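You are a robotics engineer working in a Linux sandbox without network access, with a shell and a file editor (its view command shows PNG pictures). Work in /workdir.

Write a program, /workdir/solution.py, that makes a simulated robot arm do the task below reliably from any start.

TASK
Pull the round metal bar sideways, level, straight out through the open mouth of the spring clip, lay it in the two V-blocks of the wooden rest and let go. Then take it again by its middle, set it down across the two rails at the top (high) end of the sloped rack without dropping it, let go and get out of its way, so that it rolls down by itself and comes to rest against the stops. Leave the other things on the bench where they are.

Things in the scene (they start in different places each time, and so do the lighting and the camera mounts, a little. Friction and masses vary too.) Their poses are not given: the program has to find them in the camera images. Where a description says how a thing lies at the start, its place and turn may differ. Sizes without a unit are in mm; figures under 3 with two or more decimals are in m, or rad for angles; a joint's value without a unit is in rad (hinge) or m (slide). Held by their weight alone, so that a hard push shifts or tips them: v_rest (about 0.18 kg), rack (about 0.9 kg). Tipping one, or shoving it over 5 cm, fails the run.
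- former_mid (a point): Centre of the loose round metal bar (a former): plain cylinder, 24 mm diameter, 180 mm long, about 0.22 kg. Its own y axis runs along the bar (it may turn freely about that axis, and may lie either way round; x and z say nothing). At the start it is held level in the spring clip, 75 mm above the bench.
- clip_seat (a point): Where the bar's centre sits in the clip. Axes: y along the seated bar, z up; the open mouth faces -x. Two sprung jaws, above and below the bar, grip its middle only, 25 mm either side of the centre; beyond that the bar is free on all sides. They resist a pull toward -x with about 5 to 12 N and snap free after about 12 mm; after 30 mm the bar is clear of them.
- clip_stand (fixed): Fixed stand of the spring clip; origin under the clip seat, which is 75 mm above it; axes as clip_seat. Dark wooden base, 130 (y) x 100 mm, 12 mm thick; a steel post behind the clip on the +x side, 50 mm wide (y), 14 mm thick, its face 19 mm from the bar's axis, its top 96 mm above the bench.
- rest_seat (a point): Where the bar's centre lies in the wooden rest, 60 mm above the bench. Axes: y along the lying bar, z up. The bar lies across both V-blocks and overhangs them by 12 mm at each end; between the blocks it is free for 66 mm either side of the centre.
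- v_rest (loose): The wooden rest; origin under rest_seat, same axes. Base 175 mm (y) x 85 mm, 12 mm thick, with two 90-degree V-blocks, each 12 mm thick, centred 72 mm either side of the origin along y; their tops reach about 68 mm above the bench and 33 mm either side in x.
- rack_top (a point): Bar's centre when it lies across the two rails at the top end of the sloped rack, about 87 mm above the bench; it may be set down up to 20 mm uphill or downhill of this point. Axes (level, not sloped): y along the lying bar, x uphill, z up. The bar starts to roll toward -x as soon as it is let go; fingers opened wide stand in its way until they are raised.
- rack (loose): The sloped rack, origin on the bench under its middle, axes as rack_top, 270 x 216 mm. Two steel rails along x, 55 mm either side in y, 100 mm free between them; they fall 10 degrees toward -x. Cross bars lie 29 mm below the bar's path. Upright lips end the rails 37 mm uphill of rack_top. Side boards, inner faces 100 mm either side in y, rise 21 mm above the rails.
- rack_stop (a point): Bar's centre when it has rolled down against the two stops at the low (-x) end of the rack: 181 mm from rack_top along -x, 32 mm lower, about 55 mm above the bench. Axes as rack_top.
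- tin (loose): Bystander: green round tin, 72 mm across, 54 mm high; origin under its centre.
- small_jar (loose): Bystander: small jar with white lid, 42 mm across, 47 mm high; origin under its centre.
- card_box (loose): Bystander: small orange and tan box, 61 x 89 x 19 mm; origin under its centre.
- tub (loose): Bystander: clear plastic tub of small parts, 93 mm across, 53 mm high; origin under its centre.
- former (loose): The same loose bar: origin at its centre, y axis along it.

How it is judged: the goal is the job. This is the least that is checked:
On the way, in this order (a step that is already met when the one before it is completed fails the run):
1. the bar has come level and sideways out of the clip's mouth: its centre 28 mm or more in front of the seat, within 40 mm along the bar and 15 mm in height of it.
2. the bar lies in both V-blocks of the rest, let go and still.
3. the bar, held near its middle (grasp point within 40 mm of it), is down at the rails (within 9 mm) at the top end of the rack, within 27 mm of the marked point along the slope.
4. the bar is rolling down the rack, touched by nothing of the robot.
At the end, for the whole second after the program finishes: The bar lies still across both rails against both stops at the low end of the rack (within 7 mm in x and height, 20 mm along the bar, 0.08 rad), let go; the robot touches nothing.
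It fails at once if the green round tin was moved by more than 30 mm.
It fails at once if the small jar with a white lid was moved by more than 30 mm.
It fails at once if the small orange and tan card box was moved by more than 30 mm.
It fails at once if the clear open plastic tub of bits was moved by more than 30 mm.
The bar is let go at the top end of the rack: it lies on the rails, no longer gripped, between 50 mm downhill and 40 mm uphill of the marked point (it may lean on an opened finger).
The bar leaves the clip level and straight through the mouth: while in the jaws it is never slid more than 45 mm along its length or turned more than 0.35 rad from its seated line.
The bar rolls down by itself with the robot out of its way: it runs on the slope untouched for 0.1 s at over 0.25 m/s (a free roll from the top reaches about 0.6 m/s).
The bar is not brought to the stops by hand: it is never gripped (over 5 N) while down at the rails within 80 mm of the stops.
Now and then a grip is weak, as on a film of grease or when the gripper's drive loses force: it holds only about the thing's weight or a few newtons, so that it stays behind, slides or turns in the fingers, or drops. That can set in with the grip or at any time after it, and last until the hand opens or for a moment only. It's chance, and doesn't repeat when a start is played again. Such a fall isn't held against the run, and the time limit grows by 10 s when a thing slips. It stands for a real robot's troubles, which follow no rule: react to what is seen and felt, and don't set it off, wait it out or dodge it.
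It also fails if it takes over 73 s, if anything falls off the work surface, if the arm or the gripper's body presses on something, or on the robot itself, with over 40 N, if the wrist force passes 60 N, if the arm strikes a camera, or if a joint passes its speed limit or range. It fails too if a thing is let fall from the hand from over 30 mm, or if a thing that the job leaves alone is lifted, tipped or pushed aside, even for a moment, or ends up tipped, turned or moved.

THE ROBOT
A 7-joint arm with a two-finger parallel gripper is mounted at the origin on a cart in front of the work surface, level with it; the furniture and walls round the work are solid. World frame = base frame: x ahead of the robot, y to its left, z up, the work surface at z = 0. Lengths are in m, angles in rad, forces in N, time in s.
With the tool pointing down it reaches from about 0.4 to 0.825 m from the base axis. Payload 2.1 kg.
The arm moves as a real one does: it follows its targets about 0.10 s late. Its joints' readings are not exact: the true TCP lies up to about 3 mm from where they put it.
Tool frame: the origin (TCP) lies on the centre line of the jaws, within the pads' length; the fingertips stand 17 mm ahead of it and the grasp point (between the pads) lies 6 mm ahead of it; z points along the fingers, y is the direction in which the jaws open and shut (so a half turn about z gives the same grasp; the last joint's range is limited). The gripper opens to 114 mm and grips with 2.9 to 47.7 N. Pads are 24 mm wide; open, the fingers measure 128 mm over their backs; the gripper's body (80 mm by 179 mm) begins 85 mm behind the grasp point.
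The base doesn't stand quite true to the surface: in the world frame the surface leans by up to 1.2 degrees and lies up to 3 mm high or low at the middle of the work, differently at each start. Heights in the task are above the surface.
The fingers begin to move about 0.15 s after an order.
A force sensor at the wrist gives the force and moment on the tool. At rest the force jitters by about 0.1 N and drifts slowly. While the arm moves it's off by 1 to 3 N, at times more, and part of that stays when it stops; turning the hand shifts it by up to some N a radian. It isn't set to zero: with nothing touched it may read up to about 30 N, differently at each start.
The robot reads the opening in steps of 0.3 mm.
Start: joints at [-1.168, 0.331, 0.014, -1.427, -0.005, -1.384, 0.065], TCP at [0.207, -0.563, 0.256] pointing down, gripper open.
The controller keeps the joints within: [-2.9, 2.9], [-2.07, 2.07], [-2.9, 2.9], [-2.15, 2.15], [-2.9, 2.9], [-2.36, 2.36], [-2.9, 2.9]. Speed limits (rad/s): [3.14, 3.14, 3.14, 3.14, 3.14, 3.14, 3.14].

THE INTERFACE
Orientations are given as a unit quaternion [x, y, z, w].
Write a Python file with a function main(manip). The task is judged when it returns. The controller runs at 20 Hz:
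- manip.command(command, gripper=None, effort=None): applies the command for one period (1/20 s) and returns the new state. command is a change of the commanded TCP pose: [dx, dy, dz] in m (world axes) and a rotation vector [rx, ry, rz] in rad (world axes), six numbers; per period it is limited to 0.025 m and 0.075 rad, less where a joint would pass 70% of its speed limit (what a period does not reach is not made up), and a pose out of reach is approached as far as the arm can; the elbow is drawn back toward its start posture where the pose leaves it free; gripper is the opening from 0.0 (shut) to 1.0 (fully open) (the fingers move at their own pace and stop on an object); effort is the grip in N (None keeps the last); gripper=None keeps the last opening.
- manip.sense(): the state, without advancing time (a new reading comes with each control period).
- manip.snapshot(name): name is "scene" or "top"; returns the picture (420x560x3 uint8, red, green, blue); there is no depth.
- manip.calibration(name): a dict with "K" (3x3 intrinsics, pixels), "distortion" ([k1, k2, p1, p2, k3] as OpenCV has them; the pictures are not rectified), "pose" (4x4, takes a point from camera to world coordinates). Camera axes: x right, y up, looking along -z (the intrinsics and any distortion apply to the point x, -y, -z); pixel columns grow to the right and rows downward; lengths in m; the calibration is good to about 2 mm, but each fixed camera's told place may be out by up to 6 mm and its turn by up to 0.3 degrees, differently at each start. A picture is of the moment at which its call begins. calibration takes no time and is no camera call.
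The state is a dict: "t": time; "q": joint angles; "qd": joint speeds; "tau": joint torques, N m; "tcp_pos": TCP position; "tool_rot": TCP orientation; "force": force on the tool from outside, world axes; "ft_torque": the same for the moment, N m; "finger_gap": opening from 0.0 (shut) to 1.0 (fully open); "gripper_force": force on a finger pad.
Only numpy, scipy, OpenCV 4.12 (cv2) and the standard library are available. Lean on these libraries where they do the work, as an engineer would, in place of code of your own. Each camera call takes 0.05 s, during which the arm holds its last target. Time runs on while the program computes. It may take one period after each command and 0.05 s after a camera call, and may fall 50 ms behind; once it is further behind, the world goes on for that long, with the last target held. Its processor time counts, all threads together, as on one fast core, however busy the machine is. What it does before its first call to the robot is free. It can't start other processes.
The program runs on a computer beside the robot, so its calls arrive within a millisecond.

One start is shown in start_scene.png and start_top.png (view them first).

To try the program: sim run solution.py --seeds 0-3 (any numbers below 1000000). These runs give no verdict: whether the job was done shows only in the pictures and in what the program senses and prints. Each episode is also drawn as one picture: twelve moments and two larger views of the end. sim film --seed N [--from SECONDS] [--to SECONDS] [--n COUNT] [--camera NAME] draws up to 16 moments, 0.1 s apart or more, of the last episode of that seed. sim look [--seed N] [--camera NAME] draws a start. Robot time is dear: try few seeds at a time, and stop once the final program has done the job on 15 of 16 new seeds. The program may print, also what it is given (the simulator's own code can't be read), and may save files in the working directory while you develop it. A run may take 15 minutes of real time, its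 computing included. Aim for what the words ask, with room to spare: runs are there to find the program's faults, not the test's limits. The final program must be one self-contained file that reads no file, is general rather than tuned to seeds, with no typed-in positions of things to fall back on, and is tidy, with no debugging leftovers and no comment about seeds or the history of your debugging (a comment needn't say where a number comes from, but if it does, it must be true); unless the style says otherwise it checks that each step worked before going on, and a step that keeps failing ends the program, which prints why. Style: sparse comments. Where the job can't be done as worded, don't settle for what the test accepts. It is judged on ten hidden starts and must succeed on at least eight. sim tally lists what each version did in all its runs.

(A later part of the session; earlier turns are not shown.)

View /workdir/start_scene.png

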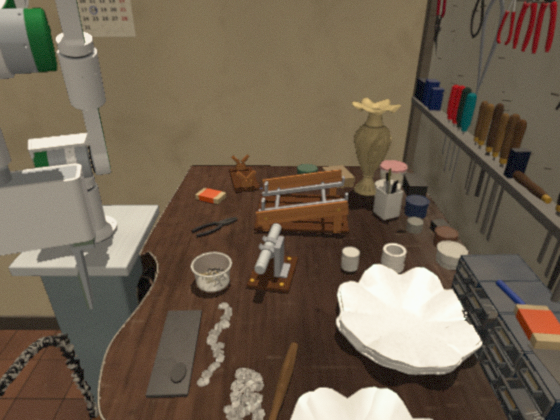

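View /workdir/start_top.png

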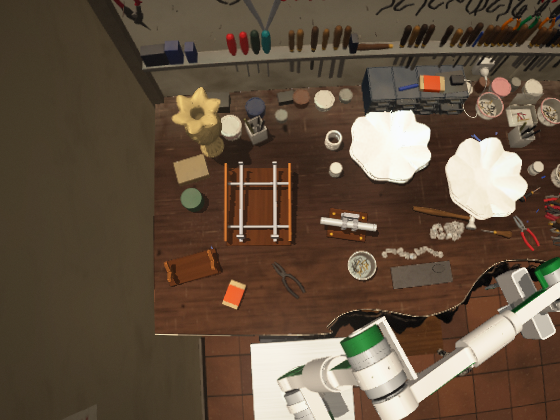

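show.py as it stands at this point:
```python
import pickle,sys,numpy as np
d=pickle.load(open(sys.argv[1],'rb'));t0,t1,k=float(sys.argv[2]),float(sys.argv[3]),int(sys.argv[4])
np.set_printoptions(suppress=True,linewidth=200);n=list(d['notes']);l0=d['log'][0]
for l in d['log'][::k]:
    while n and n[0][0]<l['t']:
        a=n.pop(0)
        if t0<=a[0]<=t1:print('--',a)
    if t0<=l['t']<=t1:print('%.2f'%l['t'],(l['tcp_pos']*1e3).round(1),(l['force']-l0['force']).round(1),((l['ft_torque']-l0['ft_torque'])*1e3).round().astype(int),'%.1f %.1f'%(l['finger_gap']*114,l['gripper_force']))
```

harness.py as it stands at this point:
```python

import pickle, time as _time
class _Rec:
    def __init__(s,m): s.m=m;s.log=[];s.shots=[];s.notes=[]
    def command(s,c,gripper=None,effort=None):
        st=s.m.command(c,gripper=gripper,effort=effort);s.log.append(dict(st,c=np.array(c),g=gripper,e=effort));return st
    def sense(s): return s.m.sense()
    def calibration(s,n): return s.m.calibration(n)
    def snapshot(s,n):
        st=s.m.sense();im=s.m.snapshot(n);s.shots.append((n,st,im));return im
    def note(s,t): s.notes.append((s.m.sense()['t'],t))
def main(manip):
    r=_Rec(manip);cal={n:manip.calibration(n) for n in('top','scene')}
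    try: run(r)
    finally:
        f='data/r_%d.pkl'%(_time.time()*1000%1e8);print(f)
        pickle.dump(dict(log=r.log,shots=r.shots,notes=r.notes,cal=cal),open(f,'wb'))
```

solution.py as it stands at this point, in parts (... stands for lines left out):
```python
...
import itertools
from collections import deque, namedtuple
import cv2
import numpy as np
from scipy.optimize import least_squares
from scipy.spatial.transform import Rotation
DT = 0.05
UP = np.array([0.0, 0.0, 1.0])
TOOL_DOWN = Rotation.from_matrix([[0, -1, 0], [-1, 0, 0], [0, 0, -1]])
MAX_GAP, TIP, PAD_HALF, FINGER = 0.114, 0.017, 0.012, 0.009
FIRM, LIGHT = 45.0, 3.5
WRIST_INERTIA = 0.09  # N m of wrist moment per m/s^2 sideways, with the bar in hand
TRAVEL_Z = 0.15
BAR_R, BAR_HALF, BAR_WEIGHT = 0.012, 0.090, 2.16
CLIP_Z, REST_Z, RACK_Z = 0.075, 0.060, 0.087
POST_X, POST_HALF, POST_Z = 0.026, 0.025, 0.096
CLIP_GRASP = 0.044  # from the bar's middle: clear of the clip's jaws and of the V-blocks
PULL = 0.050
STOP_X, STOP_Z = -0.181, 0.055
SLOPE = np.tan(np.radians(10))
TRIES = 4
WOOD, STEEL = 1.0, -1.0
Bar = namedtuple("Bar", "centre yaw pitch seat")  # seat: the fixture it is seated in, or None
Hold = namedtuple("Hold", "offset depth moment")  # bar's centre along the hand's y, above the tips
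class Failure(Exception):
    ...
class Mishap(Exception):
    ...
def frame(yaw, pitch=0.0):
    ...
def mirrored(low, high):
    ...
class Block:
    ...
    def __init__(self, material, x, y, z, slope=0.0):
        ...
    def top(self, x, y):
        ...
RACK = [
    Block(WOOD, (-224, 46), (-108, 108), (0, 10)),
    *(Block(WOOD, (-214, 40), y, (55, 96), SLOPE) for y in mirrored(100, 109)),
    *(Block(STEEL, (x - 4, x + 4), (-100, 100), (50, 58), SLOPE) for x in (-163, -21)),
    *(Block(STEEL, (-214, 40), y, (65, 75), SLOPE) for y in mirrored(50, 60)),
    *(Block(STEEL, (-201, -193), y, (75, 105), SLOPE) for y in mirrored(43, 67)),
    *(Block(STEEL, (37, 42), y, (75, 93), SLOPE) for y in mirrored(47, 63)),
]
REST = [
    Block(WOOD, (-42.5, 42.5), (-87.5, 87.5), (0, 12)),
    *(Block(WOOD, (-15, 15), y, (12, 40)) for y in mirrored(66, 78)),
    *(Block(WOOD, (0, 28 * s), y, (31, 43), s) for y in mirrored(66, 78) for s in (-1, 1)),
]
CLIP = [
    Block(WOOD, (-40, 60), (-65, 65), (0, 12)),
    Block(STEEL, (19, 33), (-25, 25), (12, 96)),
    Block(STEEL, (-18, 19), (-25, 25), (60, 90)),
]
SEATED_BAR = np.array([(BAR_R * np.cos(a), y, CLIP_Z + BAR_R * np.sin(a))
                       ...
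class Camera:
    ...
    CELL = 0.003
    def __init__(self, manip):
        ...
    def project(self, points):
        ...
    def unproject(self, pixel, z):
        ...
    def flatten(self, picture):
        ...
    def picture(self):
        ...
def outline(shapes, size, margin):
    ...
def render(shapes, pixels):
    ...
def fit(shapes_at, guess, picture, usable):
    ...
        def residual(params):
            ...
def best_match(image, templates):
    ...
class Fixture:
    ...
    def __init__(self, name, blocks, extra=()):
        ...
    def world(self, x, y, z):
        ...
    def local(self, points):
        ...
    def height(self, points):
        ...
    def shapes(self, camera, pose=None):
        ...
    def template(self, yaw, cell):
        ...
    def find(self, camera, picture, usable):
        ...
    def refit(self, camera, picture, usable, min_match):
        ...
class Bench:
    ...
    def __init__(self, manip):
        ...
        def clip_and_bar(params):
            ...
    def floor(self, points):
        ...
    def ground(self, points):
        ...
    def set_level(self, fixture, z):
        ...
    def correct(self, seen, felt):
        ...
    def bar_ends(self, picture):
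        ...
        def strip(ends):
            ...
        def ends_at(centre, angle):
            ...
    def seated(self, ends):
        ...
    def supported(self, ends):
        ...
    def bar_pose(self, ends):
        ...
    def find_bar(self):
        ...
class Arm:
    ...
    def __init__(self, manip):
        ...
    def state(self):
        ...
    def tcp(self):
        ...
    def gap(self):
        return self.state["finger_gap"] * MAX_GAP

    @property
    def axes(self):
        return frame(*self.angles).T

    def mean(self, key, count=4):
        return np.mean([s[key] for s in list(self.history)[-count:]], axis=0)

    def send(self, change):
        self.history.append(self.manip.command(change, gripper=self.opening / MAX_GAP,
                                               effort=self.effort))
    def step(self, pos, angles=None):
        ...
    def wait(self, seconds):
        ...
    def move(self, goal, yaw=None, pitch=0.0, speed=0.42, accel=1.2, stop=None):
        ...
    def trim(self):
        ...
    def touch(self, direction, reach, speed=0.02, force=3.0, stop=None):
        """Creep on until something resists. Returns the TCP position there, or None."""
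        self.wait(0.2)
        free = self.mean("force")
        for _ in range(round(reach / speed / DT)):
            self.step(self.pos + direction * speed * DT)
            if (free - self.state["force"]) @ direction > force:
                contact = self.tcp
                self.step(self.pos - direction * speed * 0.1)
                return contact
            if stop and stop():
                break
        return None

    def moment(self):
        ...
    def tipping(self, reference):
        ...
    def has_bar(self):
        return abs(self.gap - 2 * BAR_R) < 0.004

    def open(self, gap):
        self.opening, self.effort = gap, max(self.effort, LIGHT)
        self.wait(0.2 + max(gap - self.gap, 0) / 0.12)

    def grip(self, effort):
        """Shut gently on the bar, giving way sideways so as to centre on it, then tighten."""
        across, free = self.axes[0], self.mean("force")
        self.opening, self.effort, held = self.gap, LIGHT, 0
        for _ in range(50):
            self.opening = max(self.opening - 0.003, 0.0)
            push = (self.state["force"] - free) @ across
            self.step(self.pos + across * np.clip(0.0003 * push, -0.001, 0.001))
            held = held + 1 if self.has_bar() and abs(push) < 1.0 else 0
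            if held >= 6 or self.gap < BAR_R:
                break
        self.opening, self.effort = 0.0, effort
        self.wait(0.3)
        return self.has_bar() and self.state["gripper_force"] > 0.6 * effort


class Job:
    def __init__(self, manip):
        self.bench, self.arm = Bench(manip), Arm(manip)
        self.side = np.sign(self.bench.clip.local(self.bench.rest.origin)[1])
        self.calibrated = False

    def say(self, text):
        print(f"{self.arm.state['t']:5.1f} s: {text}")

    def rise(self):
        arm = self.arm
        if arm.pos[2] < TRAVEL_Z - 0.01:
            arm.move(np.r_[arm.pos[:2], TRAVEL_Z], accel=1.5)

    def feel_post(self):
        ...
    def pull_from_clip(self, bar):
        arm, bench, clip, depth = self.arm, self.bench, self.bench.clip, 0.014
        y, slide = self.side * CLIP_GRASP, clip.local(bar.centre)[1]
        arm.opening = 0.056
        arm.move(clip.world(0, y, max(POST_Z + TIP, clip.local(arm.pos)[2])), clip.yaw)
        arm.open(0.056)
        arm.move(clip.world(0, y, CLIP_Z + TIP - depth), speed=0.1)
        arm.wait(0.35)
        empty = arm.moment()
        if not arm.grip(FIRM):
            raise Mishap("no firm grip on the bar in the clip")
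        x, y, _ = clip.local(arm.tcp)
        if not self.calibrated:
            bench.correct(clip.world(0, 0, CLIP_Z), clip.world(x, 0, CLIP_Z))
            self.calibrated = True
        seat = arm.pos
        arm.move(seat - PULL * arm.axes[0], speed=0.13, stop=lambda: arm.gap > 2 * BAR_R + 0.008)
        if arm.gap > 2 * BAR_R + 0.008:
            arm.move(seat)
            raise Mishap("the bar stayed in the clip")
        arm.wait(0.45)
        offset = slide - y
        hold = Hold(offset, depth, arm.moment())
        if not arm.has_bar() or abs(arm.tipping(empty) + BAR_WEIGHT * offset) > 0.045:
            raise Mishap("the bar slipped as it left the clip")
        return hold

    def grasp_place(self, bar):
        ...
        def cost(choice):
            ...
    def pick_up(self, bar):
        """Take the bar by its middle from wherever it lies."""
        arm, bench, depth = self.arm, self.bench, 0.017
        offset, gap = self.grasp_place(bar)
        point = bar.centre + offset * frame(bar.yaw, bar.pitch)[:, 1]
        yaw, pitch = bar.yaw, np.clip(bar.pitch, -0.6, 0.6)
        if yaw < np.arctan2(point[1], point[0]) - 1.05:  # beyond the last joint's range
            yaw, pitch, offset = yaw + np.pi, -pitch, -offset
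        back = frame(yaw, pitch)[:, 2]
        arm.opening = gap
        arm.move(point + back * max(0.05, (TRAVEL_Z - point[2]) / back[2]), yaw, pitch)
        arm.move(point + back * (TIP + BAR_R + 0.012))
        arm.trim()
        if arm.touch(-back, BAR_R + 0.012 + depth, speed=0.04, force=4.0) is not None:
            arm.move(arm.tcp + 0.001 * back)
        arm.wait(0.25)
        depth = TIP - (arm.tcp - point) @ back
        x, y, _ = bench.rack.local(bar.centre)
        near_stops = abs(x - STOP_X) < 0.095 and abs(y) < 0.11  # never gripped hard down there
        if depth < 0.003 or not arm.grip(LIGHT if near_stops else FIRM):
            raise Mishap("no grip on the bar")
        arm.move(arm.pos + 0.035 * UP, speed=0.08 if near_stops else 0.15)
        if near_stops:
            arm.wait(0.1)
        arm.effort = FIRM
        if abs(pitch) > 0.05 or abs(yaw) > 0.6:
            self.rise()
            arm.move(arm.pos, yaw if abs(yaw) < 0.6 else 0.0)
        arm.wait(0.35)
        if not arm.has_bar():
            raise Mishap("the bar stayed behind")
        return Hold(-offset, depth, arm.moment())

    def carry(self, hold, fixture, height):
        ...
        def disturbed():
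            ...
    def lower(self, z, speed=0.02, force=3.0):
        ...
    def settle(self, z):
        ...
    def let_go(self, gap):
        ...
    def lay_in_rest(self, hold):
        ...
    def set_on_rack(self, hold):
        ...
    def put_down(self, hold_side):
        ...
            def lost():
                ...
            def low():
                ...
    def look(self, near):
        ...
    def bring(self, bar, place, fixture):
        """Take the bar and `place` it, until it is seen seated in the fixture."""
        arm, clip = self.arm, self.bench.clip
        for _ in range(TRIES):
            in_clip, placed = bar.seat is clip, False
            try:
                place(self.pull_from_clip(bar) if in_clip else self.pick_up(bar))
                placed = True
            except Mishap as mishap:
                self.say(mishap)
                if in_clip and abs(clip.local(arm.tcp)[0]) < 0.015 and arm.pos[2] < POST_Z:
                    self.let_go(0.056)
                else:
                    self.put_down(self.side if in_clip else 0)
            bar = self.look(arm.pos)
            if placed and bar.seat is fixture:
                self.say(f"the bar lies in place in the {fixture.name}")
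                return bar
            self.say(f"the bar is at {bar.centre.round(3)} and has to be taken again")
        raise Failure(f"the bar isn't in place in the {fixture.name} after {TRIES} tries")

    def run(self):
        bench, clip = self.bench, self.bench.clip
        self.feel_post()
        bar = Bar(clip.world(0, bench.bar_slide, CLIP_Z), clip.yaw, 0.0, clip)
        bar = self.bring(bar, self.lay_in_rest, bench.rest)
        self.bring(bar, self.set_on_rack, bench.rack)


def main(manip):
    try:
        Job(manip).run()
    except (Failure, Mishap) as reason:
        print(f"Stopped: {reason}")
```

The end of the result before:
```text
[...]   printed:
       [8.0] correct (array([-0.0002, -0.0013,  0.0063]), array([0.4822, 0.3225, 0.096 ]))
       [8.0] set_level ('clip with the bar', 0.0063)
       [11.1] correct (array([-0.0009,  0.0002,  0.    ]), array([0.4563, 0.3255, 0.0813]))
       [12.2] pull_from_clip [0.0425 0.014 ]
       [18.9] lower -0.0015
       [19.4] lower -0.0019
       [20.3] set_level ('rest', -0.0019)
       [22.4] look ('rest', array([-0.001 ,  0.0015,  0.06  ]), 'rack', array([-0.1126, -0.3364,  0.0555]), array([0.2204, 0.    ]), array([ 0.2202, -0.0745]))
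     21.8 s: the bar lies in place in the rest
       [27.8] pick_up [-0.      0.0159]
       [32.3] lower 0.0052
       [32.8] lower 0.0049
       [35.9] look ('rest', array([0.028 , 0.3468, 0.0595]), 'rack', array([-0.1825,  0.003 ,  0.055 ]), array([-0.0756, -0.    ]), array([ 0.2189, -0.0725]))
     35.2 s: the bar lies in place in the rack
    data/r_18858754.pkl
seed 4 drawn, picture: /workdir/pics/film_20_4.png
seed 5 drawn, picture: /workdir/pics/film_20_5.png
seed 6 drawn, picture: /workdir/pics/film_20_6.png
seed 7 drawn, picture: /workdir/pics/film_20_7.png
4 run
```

```bash
cd /workdir; python3 show.py data/r_18859921.pkl 5.9 12.6 1
```

View /workdir/pics/part_0_5.png

```text
5.92 [567.  217.  116.2] [2.5 0.3 3.7] [ 160 -278 -133] 8.9 1.6
5.97 [565.6 216.5 116.4] [ 1.5 -0.1  0.7] [  49  -91 -125] 8.9 0.0
6.03 [563.6 215.6 116.9] [ 1.4 -0.1 -0.4] [  63  -66 -112] 8.9 0.0
6.08 [563.4 215.3 118.5] [ 2.  -0.5  0.5] [  31  -83 -122] 8.9 0.0
6.12 [564.  215.3 119.8] [ 1.6  0.7 -0. ] [  55  -58 -107] 8.9 0.0
6.17 [565.  214.3 121.1] [ 2.2 -0.2  0.2] [  87  -57 -119] 8.9 0.0
6.22 [565.5 211.3 122.7] [1.5 0.9 0.1] [ 115 -106 -112] 8.9 0.0
6.28 [565.1 205.8 123.8] [ 0.8  2.1 -0.1] [  93  -81 -114] 8.9 0.0
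6.33 [564.2 198.  124.2] [-0.1  0.6  0.1] [  74  -77 -114] 8.9 0.0
6.38 [563.1 189.  124.3] [ 1.7  0.8 -0.1] [  39  -73 -117] 8.9 0.0
6.42 [562.1 180.  124.4] [ 2.2 -0.2 -1.3] [  50  -84 -103] 8.9 0.0
6.47 [560.8 171.8 124.5] [ 2.1 -1.  -0.8] [  24 -102 -119] 8.9 0.0
6.53 [559.2 164.2 124.6] [ 2.6 -1.1 -1.5] [  38  -58 -108] 8.9 0.0
6.58 [559.3 158.1 124.5] [ 2.1 -1.  -0. ] [  20  -45 -115] 8.9 0.0
6.62 [560.1 155.1 124.2] [ 2.8 -0.9  0.2] [ -93 -102 -118] 8.9 0.0
6.67 [560.  157.1 123.1] [ 2.7 -0.9  1. ] [ -34 -129 -163] 8.9 0.0
6.72 [559.9 160.3 120.9] [ 1.3 -1.8  2.1] [  -8 -102 -130] 8.9 0.0
6.78 [559.8 163.8 117.4] [ 0.3 -1.2 -0.8] [ -15 -107 -126] 8.9 0.0
6.83 [560.  165.7 114.5] [ 1.3 -0.1 -0.9] [  48  -65 -122] 8.9 0.0
6.88 [559.9 164.6 113.1] [ 1.9  0.7 -0.7] [  28  -68 -121] 8.9 0.0
6.92 [559.4 163.6 112.5] [ 1.4  0.  -0.4] [  39  -67 -119] 8.9 0.0
6.97 [559.  163.1 112.1] [ 1.7  0.4 -0.2] [  60  -66 -108] 8.9 0.0
7.03 [558.8 162.7 111.7] [ 2.   0.  -0.2] [  47  -60 -104] 8.9 0.0
7.08 [558.5 162.6 111.2] [ 1.2 -0.2  0. ] [  34  -72 -113] 8.9 0.0
7.12 [558.1 163.1 110.6] [ 1.2 -0.5  0.4] [  32  -90 -123] 8.9 0.0
7.17 [557.7 163.9 110. ] [0.8 0.1 0.3] [  28  -62 -127] 8.9 0.0
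7.22 [557.5 164.8 109.9] [ 1.5 -0.4  0.2] [  38  -68 -117] 8.9 0.0
7.28 [557.7 165.8 110. ] [ 1.6 -0.9  0.8] [  15  -54 -121] 8.9 0.0
7.33 [558.4 166.9 110.2] [ 1.5 -0.2  0.6] [  33  -57 -122] 8.9 0.0
7.38 [559.  168.1 110.4] [ 2.2 -0.3  0. ] [  31  -71 -127] 8.9 0.0
7.42 [559.5 169.2 110.6] [ 1.6 -0.6  0.4] [  37  -71 -114] 8.9 0.0
7.47 [560.  170.3 110.7] [ 2.1 -0.2  0. ] [  51  -76 -105] 8.9 0.0
7.53 [560.3 171.4 110.8] [ 1.3 -0.2  0.4] [  46  -86 -115] 8.9 0.0
7.58 [560.5 172.3 110.9] [ 1.6 -0.2 -0.3] [  32  -69 -119] 8.9 0.0
7.62 [560.7 173.3 111. ] [ 1.6 -0.5 -0.4] [  30  -66 -122] 8.9 0.0
7.67 [560.8 174.3 111. ] [ 1.4 -0.1 -0.2] [  30  -68 -122] 8.9 0.0
7.72 [561.  175.3 111.1] [ 1.7 -0.3 -0.5] [  27  -67 -128] 8.9 0.0
7.78 [561.1 176.3 111.1] [1.7 0.  0.4] [  41  -65 -116] 8.9 0.0
7.83 [561.2 177.2 111.1] [ 1.5 -0.2 -0.4] [  30  -51 -120] 8.9 0.0
7.88 [561.4 178.2 111.1] [ 1.7 -0.7 -0.1] [  31  -63 -115] 8.9 0.0
7.92 [561.5 179.2 111.1] [ 1.9 -0.4 -0.3] [  40  -57 -112] 8.9 0.0
7.97 [561.6 180.2 111.1] [2.  0.3 0.1] [  44  -70 -113] 8.9 0.0
8.03 [561.8 181.2 111.1] [2.2 0.5 0.2] [  48  -74 -119] 8.9 0.0
8.07 [561.7 181.7 111.2] [ 2.2 -0.8  0.2] [-132 -147 -108] 8.9 0.4
8.12 [561.7 181.7 111.2] [ 2.2 -1.  -0.1] [-161 -145 -108] 8.9 0.4
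8.18 [561.8 181.7 111.2] [ 1.5 -0.9  0.3] [-131  -78 -108] 8.9 0.4
8.22 [561.9 181.7 111.1] [ 1.1 -1.1  0.5] [-162   92  -99] 8.9 0.6
8.28 [561.9 181.9 111.1] [ 0.1 -1.6  0.9] [-372  252  -81] 8.9 1.2
8.32 [562.  181.9 111.1] [-0.6 -2.   2. ] [-430  452  -70] 8.9 1.5
-- (8.325, 'correct')
-- (8.325, 'set_level')
8.38 [562.  182.  111.1] [-0.1 -3.1  1.1] [-572  350  -88] 8.9 1.7
8.43 [561.9 181.8 111.1] [ 0.3 -2.1  0.9] [-355  315  -81] 8.9 1.2
8.47 [561.9 181.8 111.1] [ 0.9 -1.4  1. ] [-302  167  -92] 8.9 1.0
8.53 [561.9 181.8 111.8] [ 0.9 -1.7 -2.5] [-353   55  -98] 8.9 0.9
8.57 [561.8 181.7 113.5] [ 2.2  0.6 -1.1] [-124   22 -109] 8.9 0.5
-- (8.575, 'pull_from_clip')
8.62 [562.6 181.  115.6] [1.9 0.4 0.3] [  27  -78 -118] 8.9 0.0
8.68 [563.3 180.7 116.9] [2.3 0.1 0.2] [  33  -73 -128] 8.9 0.0
8.72 [561.6 179.8 117.4] [ 3.6 -0.1  0.1] [  38  -61 -118] 8.9 0.0
8.78 [557.  178.4 117.3] [ 4.2 -0.3  0.4] [   5  -99 -123] 12.1 0.0
8.82 [551.4 178.3 117.3] [2.4 0.7 0.6] [  31  -98 -122] 17.5 0.0
8.88 [545.5 178.9 117.4] [ 2.6 -0.   1.6] [  30 -104 -129] 23.5 0.0
8.93 [539.2 179.8 117.6] [2.6 0.5 1.2] [  38  -92 -123] 30.4 0.0
8.97 [535.1 181.3 117.5] [ 1.1  0.2 -0. ] [  87  -43 -128] 37.0 0.0
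9.03 [534.5 181.1 117.7] [1.3 0.2 0.4] [  44  -73 -106] 43.6 0.0
9.07 [534.5 180.4 117.6] [ 1.8 -0.2  0.4] [  37  -89 -111] 50.5 0.0
9.12 [534.6 179.9 117.5] [1.7 0.7 0.4] [  63  -97 -101] 54.0 0.0
9.18 [534.8 179.6 117.6] [1.9 0.4 0.6] [  58 -109 -117] 55.4 0.0
9.22 [534.9 179.3 117.6] [ 2.   0.4 -0. ] [  52 -105 -114] 55.7 0.0
9.28 [535.  179.1 117.6] [1.9 0.  0.5] [  66 -111 -115] 56.0 0.0
9.32 [535.  179.  117.6] [2.3 0.4 0.7] [  58  -95 -111] 56.0 0.0
9.38 [535.  178.9 117.7] [2.  0.2 0.4] [  46  -95 -113] 56.0 0.0
9.43 [535.2 178.9 117.7] [1.5 0.3 0.3] [  47  -89 -119] 56.0 0.0
9.47 [535.7 179.1 117.4] [ 1.2 -0.3  0.9] [  53  -80 -120] 56.0 0.0
9.53 [536.2 179.2 115.4] [ 1.6 -0.4  0.1] [  37  -89 -124] 56.0 0.0
9.57 [536.3 179.3 111.8] [ 1.2 -0.5  0.4] [  55  -75 -120] 56.0 0.0
9.62 [536.1 179.2 107.2] [2.1 0.2 0.7] [  61  -98 -117] 56.0 0.0
9.68 [535.8 179.2 102.1] [ 2.5 -0.1  1.3] [  50  -68 -113] 56.0 0.0
9.72 [535.5 179.1  96.9] [3.4 0.4 0.1] [  59  -83 -122] 56.0 0.0
9.78 [535.3 179.   92. ] [ 2.3 -1.2  0.2] [  57  -80 -118] 56.0 0.0
9.82 [535.1 179.   87.9] [ 1.1 -0.3  0. ] [  59  -68 -107] 56.0 0.0
9.88 [535.  178.9  84.8] [ 1.3  0.2 -0.2] [  47  -80 -117] 56.0 0.0
9.93 [535.  178.9  83. ] [1.9 0.5 0. ] [  35  -91 -128] 56.0 0.0
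9.97 [535.1 178.9  82.3] [1.8 0.1 0. ] [  45  -83 -123] 56.0 0.0
10.03 [535.2 179.   82.2] [ 1.6 -0.1  0.2] [  35  -87 -125] 56.0 0.0
10.07 [535.3 179.   82.1] [ 1.8 -0.4  0.1] [  35  -89 -131] 56.0 0.0
10.12 [535.2 179.   82.1] [ 2.  -0.1 -0. ] [  36  -79 -128] 56.0 0.0
10.18 [535.2 179.   82.1] [ 1.9 -0.1  0.2] [  28  -83 -122] 56.0 0.0
10.22 [535.1 178.9  82. ] [ 2.  -0.1 -0.1] [  36  -88 -124] 56.0 0.0
10.28 [535.  178.9  82. ] [ 1.8 -0.1 -0.4] [  35  -89 -127] 56.0 0.0
10.32 [535.  178.9  81.9] [2.1 0.1 0.1] [  36  -90 -134] 56.0 0.0
10.38 [534.9 178.9  81.9] [ 1.9 -0.2  0. ] [  35  -92 -123] 56.0 0.0
10.43 [534.8 178.8  81.8] [ 2.   0.2 -0. ] [  48  -88 -130] 54.3 0.0
10.47 [534.8 178.8  81.7] [1.9 0.2 0.1] [  47  -88 -120] 51.7 0.0
10.53 [534.7 178.8  81.7] [1.7 0.1 0.2] [  60  -86 -110] 48.8 0.0
10.57 [534.7 178.8  81.6] [ 1.8  0.1 -0.1] [  56  -93 -117] 45.9 0.0
10.62 [534.6 178.7  81.6] [ 2.   0.3 -0.2] [  48  -85 -119] 42.8 0.0
10.68 [534.5 178.7  81.6] [1.8 0.1 0. ] [  45  -93 -120] 39.9 0.0
10.72 [534.4 178.7  81.6] [2.1 0.1 0.1] [  45 -100 -117] 36.8 0.0
10.78 [534.3 178.7  81.5] [ 2.  -0.1  0.1] [  51  -87 -124] 33.9 0.0
10.82 [534.3 178.7  81.5] [1.9 0.2 0.2] [  63  -91 -115] 31.0 0.0
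10.88 [534.2 178.6  81.5] [1.7 0.1 0.1] [  50  -90 -115] 27.9 0.0
10.93 [534.5 178.7  81.6] [ 1.4 -0.1  0.3] [  29  -98 -113] 25.0 0.0
10.97 [534.8 178.7  81.7] [ 2.   0.1 -0.1] [  25  -96 -117] 24.1 3.5
11.03 [534.8 178.7  81.7] [ 1.9  0.  -0.2] [  -3 -113 -121] 24.1 3.5
11.07 [534.8 178.7  81.8] [ 2.1 -0.1 -0.5] [ -14 -119 -122] 24.1 3.5
11.12 [534.8 178.7  81.8] [ 2.1 -0.3 -0.9] [ -12 -122 -123] 24.1 3.5
11.18 [534.7 178.7  81.7] [ 1.9 -0.1 -0.9] [ -42 -112 -120] 23.3 45.0
11.22 [534.7 178.8  81.8] [ 2.2 -0.4 -1.1] [ -53 -111 -124] 23.3 45.0
11.28 [534.7 178.8  81.8] [ 2.4 -0.2 -1.2] [ -58 -115 -118] 23.3 45.0
11.32 [534.7 178.8  81.8] [ 2.2 -0.3 -1.2] [ -64 -120 -126] 23.3 45.0
11.38 [534.7 178.8  81.8] [ 2.1 -0.2 -1.6] [ -69 -114 -128] 23.3 45.0
11.43 [534.7 178.8  81.8] [ 2.1 -0.3 -1.4] [ -71 -125 -121] 23.3 45.0
-- (11.425, 'correct')
11.47 [534.7 178.8  81.8] [ 1.9 -0.2 -1.7] [ -74 -137 -118] 23.3 45.0
11.53 [534.7 178.8  81.8] [ 2.1 -0.5 -2.1] [-115 -147 -123] 23.3 45.0
11.57 [534.7 178.9  81.8] [ 2.5 -0.5 -1.2] [-107 -123 -114] 23.3 45.0
11.62 [534.6 179.1  81.6] [ 3.9  0.6 -0.8] [ 109 -323 -117] 23.3 45.0
11.68 [533.3 178.6  82. ] [ 6.6 -0.1 -2.8] [   21 -1008  -335] 23.3 45.0
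11.72 [529.6 178.2  82.4] [ 7.   0.2 -3.7] [   55 -1115  -330] 23.3 45.0
11.78 [521.  178.3  82.1] [ 2.1 -2.7 -1.8] [-161 -124 -125] 23.3 45.0
11.82 [509.2 180.9  81. ] [-2.9 -1.2 -0.9] [-33 462  25] 23.3 45.0
11.88 [503.2 184.6  80.7] [ 1.1  0.9 -1.3] [ 289   36 -109] 23.3 45.0
11.93 [499.1 186.   81.3] [ 2.2  0.1 -2. ] [   9  -81 -118] 23.3 45.0
11.97 [494.5 186.4  81.8] [ 2.2  0.4 -2.1] [ -23 -109 -122] 23.3 45.0
12.03 [489.3 186.4  82. ] [ 0.5 -0.1 -0.4] [ -96   49 -133] 23.3 45.0
12.07 [486.4 186.5  82. ] [ 1.1  1.1 -2.9] [-83  29 -79] 23.3 45.0
12.12 [485.2 186.7  82.1] [ 2.2  0.1 -1.9] [ -69  -53 -129] 23.3 45.0
12.18 [484.8 186.5  82.3] [ 1.9 -0.2 -2. ] [ -66  -53 -117] 23.3 45.0
12.22 [484.9 186.2  82.3] [ 2.3  0.2 -1.8] [ -54  -78 -123] 23.3 45.0
12.28 [485.1 185.9  82.3] [ 2.   0.1 -2.2] [ -75  -64 -123] 23.3 45.0
12.32 [485.2 185.6  82.3] [ 1.3  0.1 -2. ] [ -72  -56 -123] 23.3 45.0
12.38 [485.3 185.4  82.3] [ 1.7 -0.1 -2.1] [ -63  -56 -112] 23.3 45.0
12.43 [485.4 185.3  82.4] [ 1.8  0.  -2.2] [ -71  -71 -120] 23.3 45.0
12.47 [485.4 185.2  82.4] [ 1.8  0.1 -2.2] [ -62  -55 -117] 23.3 45.0
12.53 [485.3 185.2  82.4] [ 1.8 -0.1 -2.5] [ -58  -63 -116] 23.3 45.0
-- (12.525, 'carry')
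12.57 [485.3 185.2  82.4] [ 1.4  0.  -2.3] [ -57  -56 -112] 23.3 45.0
```

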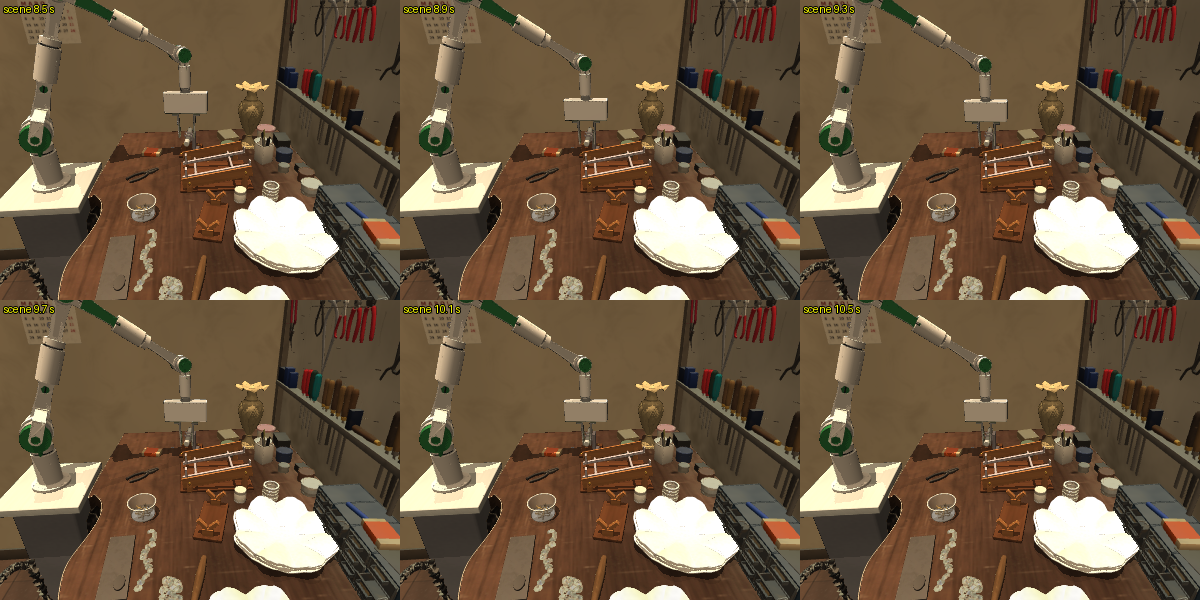

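```bash
cd /workdir; cat > ed.py <<'E'
s=open('solution.py').read()
def rep(a,b):
    global s
    assert s.count(a)==1,(s.count(a),a);s=s.replace(a,b)
def between(a,b,new):
    global s
    i=s.index(a);j=s.index(b,i);s=s[:i]+new+s[j:]
def save(): open('solution.py','w').write(s)
E
python3 - <<'E'
from ed import *
between("        for _ in range(round(reach / speed / DT)):","                contact = self.tcp",'''        for tick in range(round(reach / speed / DT)):
            self.step(self.pos + direction * speed * DT)
            push = (free - self.state["force"]) @ direction
            advance = (self.tcp - self.history[-3]["tcp_pos"]) @ direction
            stalled = tick > 4 and advance < 0.5 * speed * 2 * DT
            if push > (force if stalled else force + 3.5):
''')
between("    def grip(self, effort):","class Job:",'''    def shut(self, effort):
        """Shut gently on the bar, giving way sideways so as to centre on it, then tighten."""
        across, free = self.axes[0], self.mean("force")
        self.opening, self.effort, held = self.gap, LIGHT, 0
        for _ in range(50):
            self.opening = max(self.opening - 0.003, 0.0)
            push = (self.state["force"] - free) @ across
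            self.step(self.pos + across * np.clip(0.0003 * push, -0.001, 0.001))
            held = held + 1 if self.has_bar() and abs(push) < 1.0 else 0
            if held >= 6 or self.gap < BAR_R:
                break
        self.opening, self.effort = 0.0, effort
        self.wait(0.3)

    def grip(self, effort):
        """Grip the bar, anew if the pads don't press as they should."""
        for _ in range(TRIES + 1):
            self.shut(effort)
            if not self.has_bar():
                raise Mishap(f"the fingers stopped {1000 * self.gap:.0f} mm apart, not on the bar")
            if self.state["gripper_force"] > 0.6 * effort:
                return
            self.say(f"weak grip, {self.state['gripper_force']:.1f} N")
            self.open(0.036)
        raise Mishap("the grip stays weak")


''')
rep('''    def say(self, text):
        print(f"{self.arm.state['t']:5.1f} s: {text}")

''','')
rep('''    def mean(self, key''','''    def say(self, text):
        print(f"{self.state['t']:5.1f} s: {text}")

    def mean(self, key''')
rep('''        if not arm.grip(FIRM):
            raise Mishap("no firm grip on the bar in the clip")
''','''        arm.grip(FIRM)
''')
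rep('''        if depth < 0.003 or not arm.grip(LIGHT if near_stops else FIRM):
            raise Mishap("no grip on the bar")
''','''        if depth < 0.003:
            raise Mishap("the fingers can't get down beside the bar")
        arm.grip(LIGHT if near_stops else FIRM)
''')
rep("self.say(mishap)","arm.say(mishap)");rep('self.say(f"the bar lies','arm.say(f"the bar lies');rep('self.say(f"the bar is at','arm.say(f"the bar is at')
save()
E
python3 - <<'E'
s=open('harness.py').read()
s=s.replace("        st=s.m.command(","""        if 'INJ' in globals():
            name,k,delay,dur,kind=INJ;ts=[t for t,n in s.notes if n==name];now=s.m.sense()['t']
            if len(ts)>k and not getattr(s,'done',0) and now>ts[k]+delay:
                if not hasattr(s,'t0'):s.t0=now;print('   INJECT',INJ,round(now,2),s.m.sense()['tcp_pos'])
                if now>s.t0+dur or gripper>.25:s.done=1
                elif kind=='weak':effort=2.9
                else:gripper=.25
        st=s.m.command(""")
open('harness.py','w').write(s)
E
cat > inj.sh <<'E'
# seed, injection
echo "INJ=$2" > inj_$1.txt; ( sed 's/^def main(manip)/def run(manip)/' solution.py; cat wrap.py inj_$1.txt harness.py ) > try_$1.py; rm inj_$1.txt; sim run try_$1.py --seeds $1 | grep -v -e correct -e set_level; rm try_$1.py
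E
sh inj.sh 8 "('pull_from_clip',0,3.0,99,'weak')"; sh inj.sh 9 "('carry',0,1.9,99,'weak')"; sh inj.sh 10 "('carry',1,1.3,.4,'drop')"
```

```text
seed 8: ran (36.99 s, 2.64 s of it while the program computed)
  peaks (forces smoothed over 0.04 s; joint_speed as a share of its limit): {'wrist_N': 21.66, 'joint_speed': 0.37}
  printed:
       INJECT ('pull_from_clip', 0, 3.0, 99, 'weak') 9.79 [ 0.5356 -0.2407  0.0786]
     10.7 s: the bar slipped as it left the clip
       [15.9] look ('rest', array([-0.0856, -0.53  ,  0.0135]), 'rack', array([-0.1476, -0.2929,  0.0135]), array([ 0.1727, -0.0164]), array([-0.0834, -0.0932]))
     15.2 s: the bar is at [ 0.488 -0.271  0.013] and has to be taken again
     19.7 s: the fingers can't get down beside the bar
       [22.6] look ('rest', array([-0.0896, -0.5294,  0.0135]), 'rack', array([-0.1475, -0.293 ,  0.0135]), array([ 0.1726, -0.0164]), array([-0.0769, -0.0938]))
     21.9 s: the bar is at [ 0.488 -0.271  0.013] and has to be taken again
     26.2 s: the fingers can't get down beside the bar
       [29.1] look ('rest', array([-0.0904, -0.5294,  0.0135]), 'rack', array([-0.1474, -0.2931,  0.0135]), array([ 0.1729, -0.0164]), array([-0.0754, -0.0939]))
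     28.5 s: the bar is at [ 0.488 -0.271  0.013] and has to be taken again
     32.7 s: the fingers can't get down beside the bar
       [35.7] look ('rest', array([-0.0897, -0.5295,  0.0135]), 'rack', array([-0.1474, -0.2931,  0.0135]), array([ 0.1726, -0.0164]), array([-0.0766, -0.094 ]))
     35.0 s: the bar is at [ 0.488 -0.271  0.013] and has to be taken again
    Stopped: the bar isn't in place in the rest after 4 tries
    data/r_19000755.pkl
seed 8 drawn, picture: /workdir/pics/film_21_8.png
1 run
seed 9: ran (51.64 s, 1.84 s of it while the program computed)
  peaks (forces smoothed over 0.04 s; joint_speed as a share of its limit): {'wrist_N': 13.14, 'joint_speed': 0.46}
  printed:
       [13.4] pull_from_clip [0.0499 0.014 ]
       INJECT ('carry', 0, 1.9, 99, 'weak') 15.38 [0.5234 0.0257 0.1323]
     16.3 s: the bar slipped on the way
       [21.1] look ('rest', array([-0.0343,  0.2889,  0.0405]), 'rack', array([-0.1911, -0.0232,  0.0405]), array([ 0.4716, -0.351 ]), array([ 0.2495, -0.1489]))
     20.5 s: the bar is at [ 0.451 -0.005  0.04 ] and has to be taken again
       [28.1] pick_up [-0.008   0.0167]
       [32.6] lower -0.0008
       [33.2] lower -0.0014
       [36.2] look ('rest', array([ 0.0005, -0.0038,  0.06  ]), 'rack', array([-0.046 , -0.2801,  0.0602]), array([0.2481, 0.    ]), array([ 0.2503, -0.1466]))
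     35.6 s: the bar lies in place in the rest
       [42.2] pick_up [-0.      0.0157]
       [46.8] lower -0.0027
       [47.4] lower -0.0062
       [50.3] look ('rest', array([-0.0215,  0.3094,  0.0548]), 'rack', array([-0.1818,  0.0021,  0.055 ]), array([-0.1476, -0.    ]), array([ 0.2404, -0.1479]))
     49.8 s: the bar lies in place in the rack
    data/r_19104949.pkl
seed 9 drawn, picture: /workdir/pics/film_22_9.png
1 run
seed 10: ran (57.11 s, 3.66 s of it while the program computed)
  peaks (forces smoothed over 0.04 s; joint_speed as a share of its limit): {'wrist_N': 11.87, 'joint_speed': 0.4}
  printed:
       [11.5] pull_from_clip [-0.0405  0.014 ]
       [17.7] lower 0.0042
       [18.2] lower 0.0037
       [21.3] look ('rest', array([ 0.0003, -0.0027,  0.06  ]), 'rack', array([-0.1596,  0.2504,  0.0619]), array([0.192, 0.   ]), array([0.1956, 0.016 ]))
     20.6 s: the bar lies in place in the rest
       [26.8] pick_up [-0.      0.0163]
       INJECT ('carry', 1, 1.3, 0.4, 'drop') 28.11 [0.6046 0.1329 0.1473]
     28.6 s: the bar slipped on the way
       [31.3] look ('rest', array([ 0.0223, -0.2847,  0.0548]), 'rack', array([-0.0901, -0.0224,  0.0567]), array([ 0.2718, -0.4645]), array([0.1859, 0.0177]))
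     30.5 s: the bar is at [ 0.611 -0.037  0.058] and has to be taken again
     36.1 s: the fingers stopped 1 mm apart, not on the bar
       [39.4] look ('rest', array([ 0.0058, -0.2967,  0.0593]), 'rack', array([-0.1043, -0.0369,  0.0612]), array([ 0.4053, -0.4704]), array([0.1861, 0.018 ]))
     38.7 s: the bar is at [ 0.597 -0.052  0.063] and has to be taken again
     44.2 s: the fingers stopped 1 mm apart, not on the bar
       [47.6] look ('rest', array([ 0.009 , -0.2982,  0.0593]), 'rack', array([-0.1054, -0.0377,  0.0612]), array([ 0.4212, -0.4731]), array([0.1863, 0.0337]))
     46.8 s: the bar is at [ 0.601 -0.053  0.063] and has to be taken again
     52.6 s: the fingers stopped 1 mm apart, not on the bar
       [55.8] look ('rest', array([ 0.0116, -0.2986,  0.0593]), 'rack', array([-0.1069, -0.0373,  0.0612]), array([ 0.4389, -0.4748]), array([0.1858, 0.0486]))
     55.2 s: the bar is at [ 0.603 -0.053  0.063] and has to be taken again
    Stopped: the bar isn't in place in the rack after 4 tries
    data/r_19203140.pkl
seed 10 drawn, picture: /workdir/pics/film_23_10.png
1 run
```

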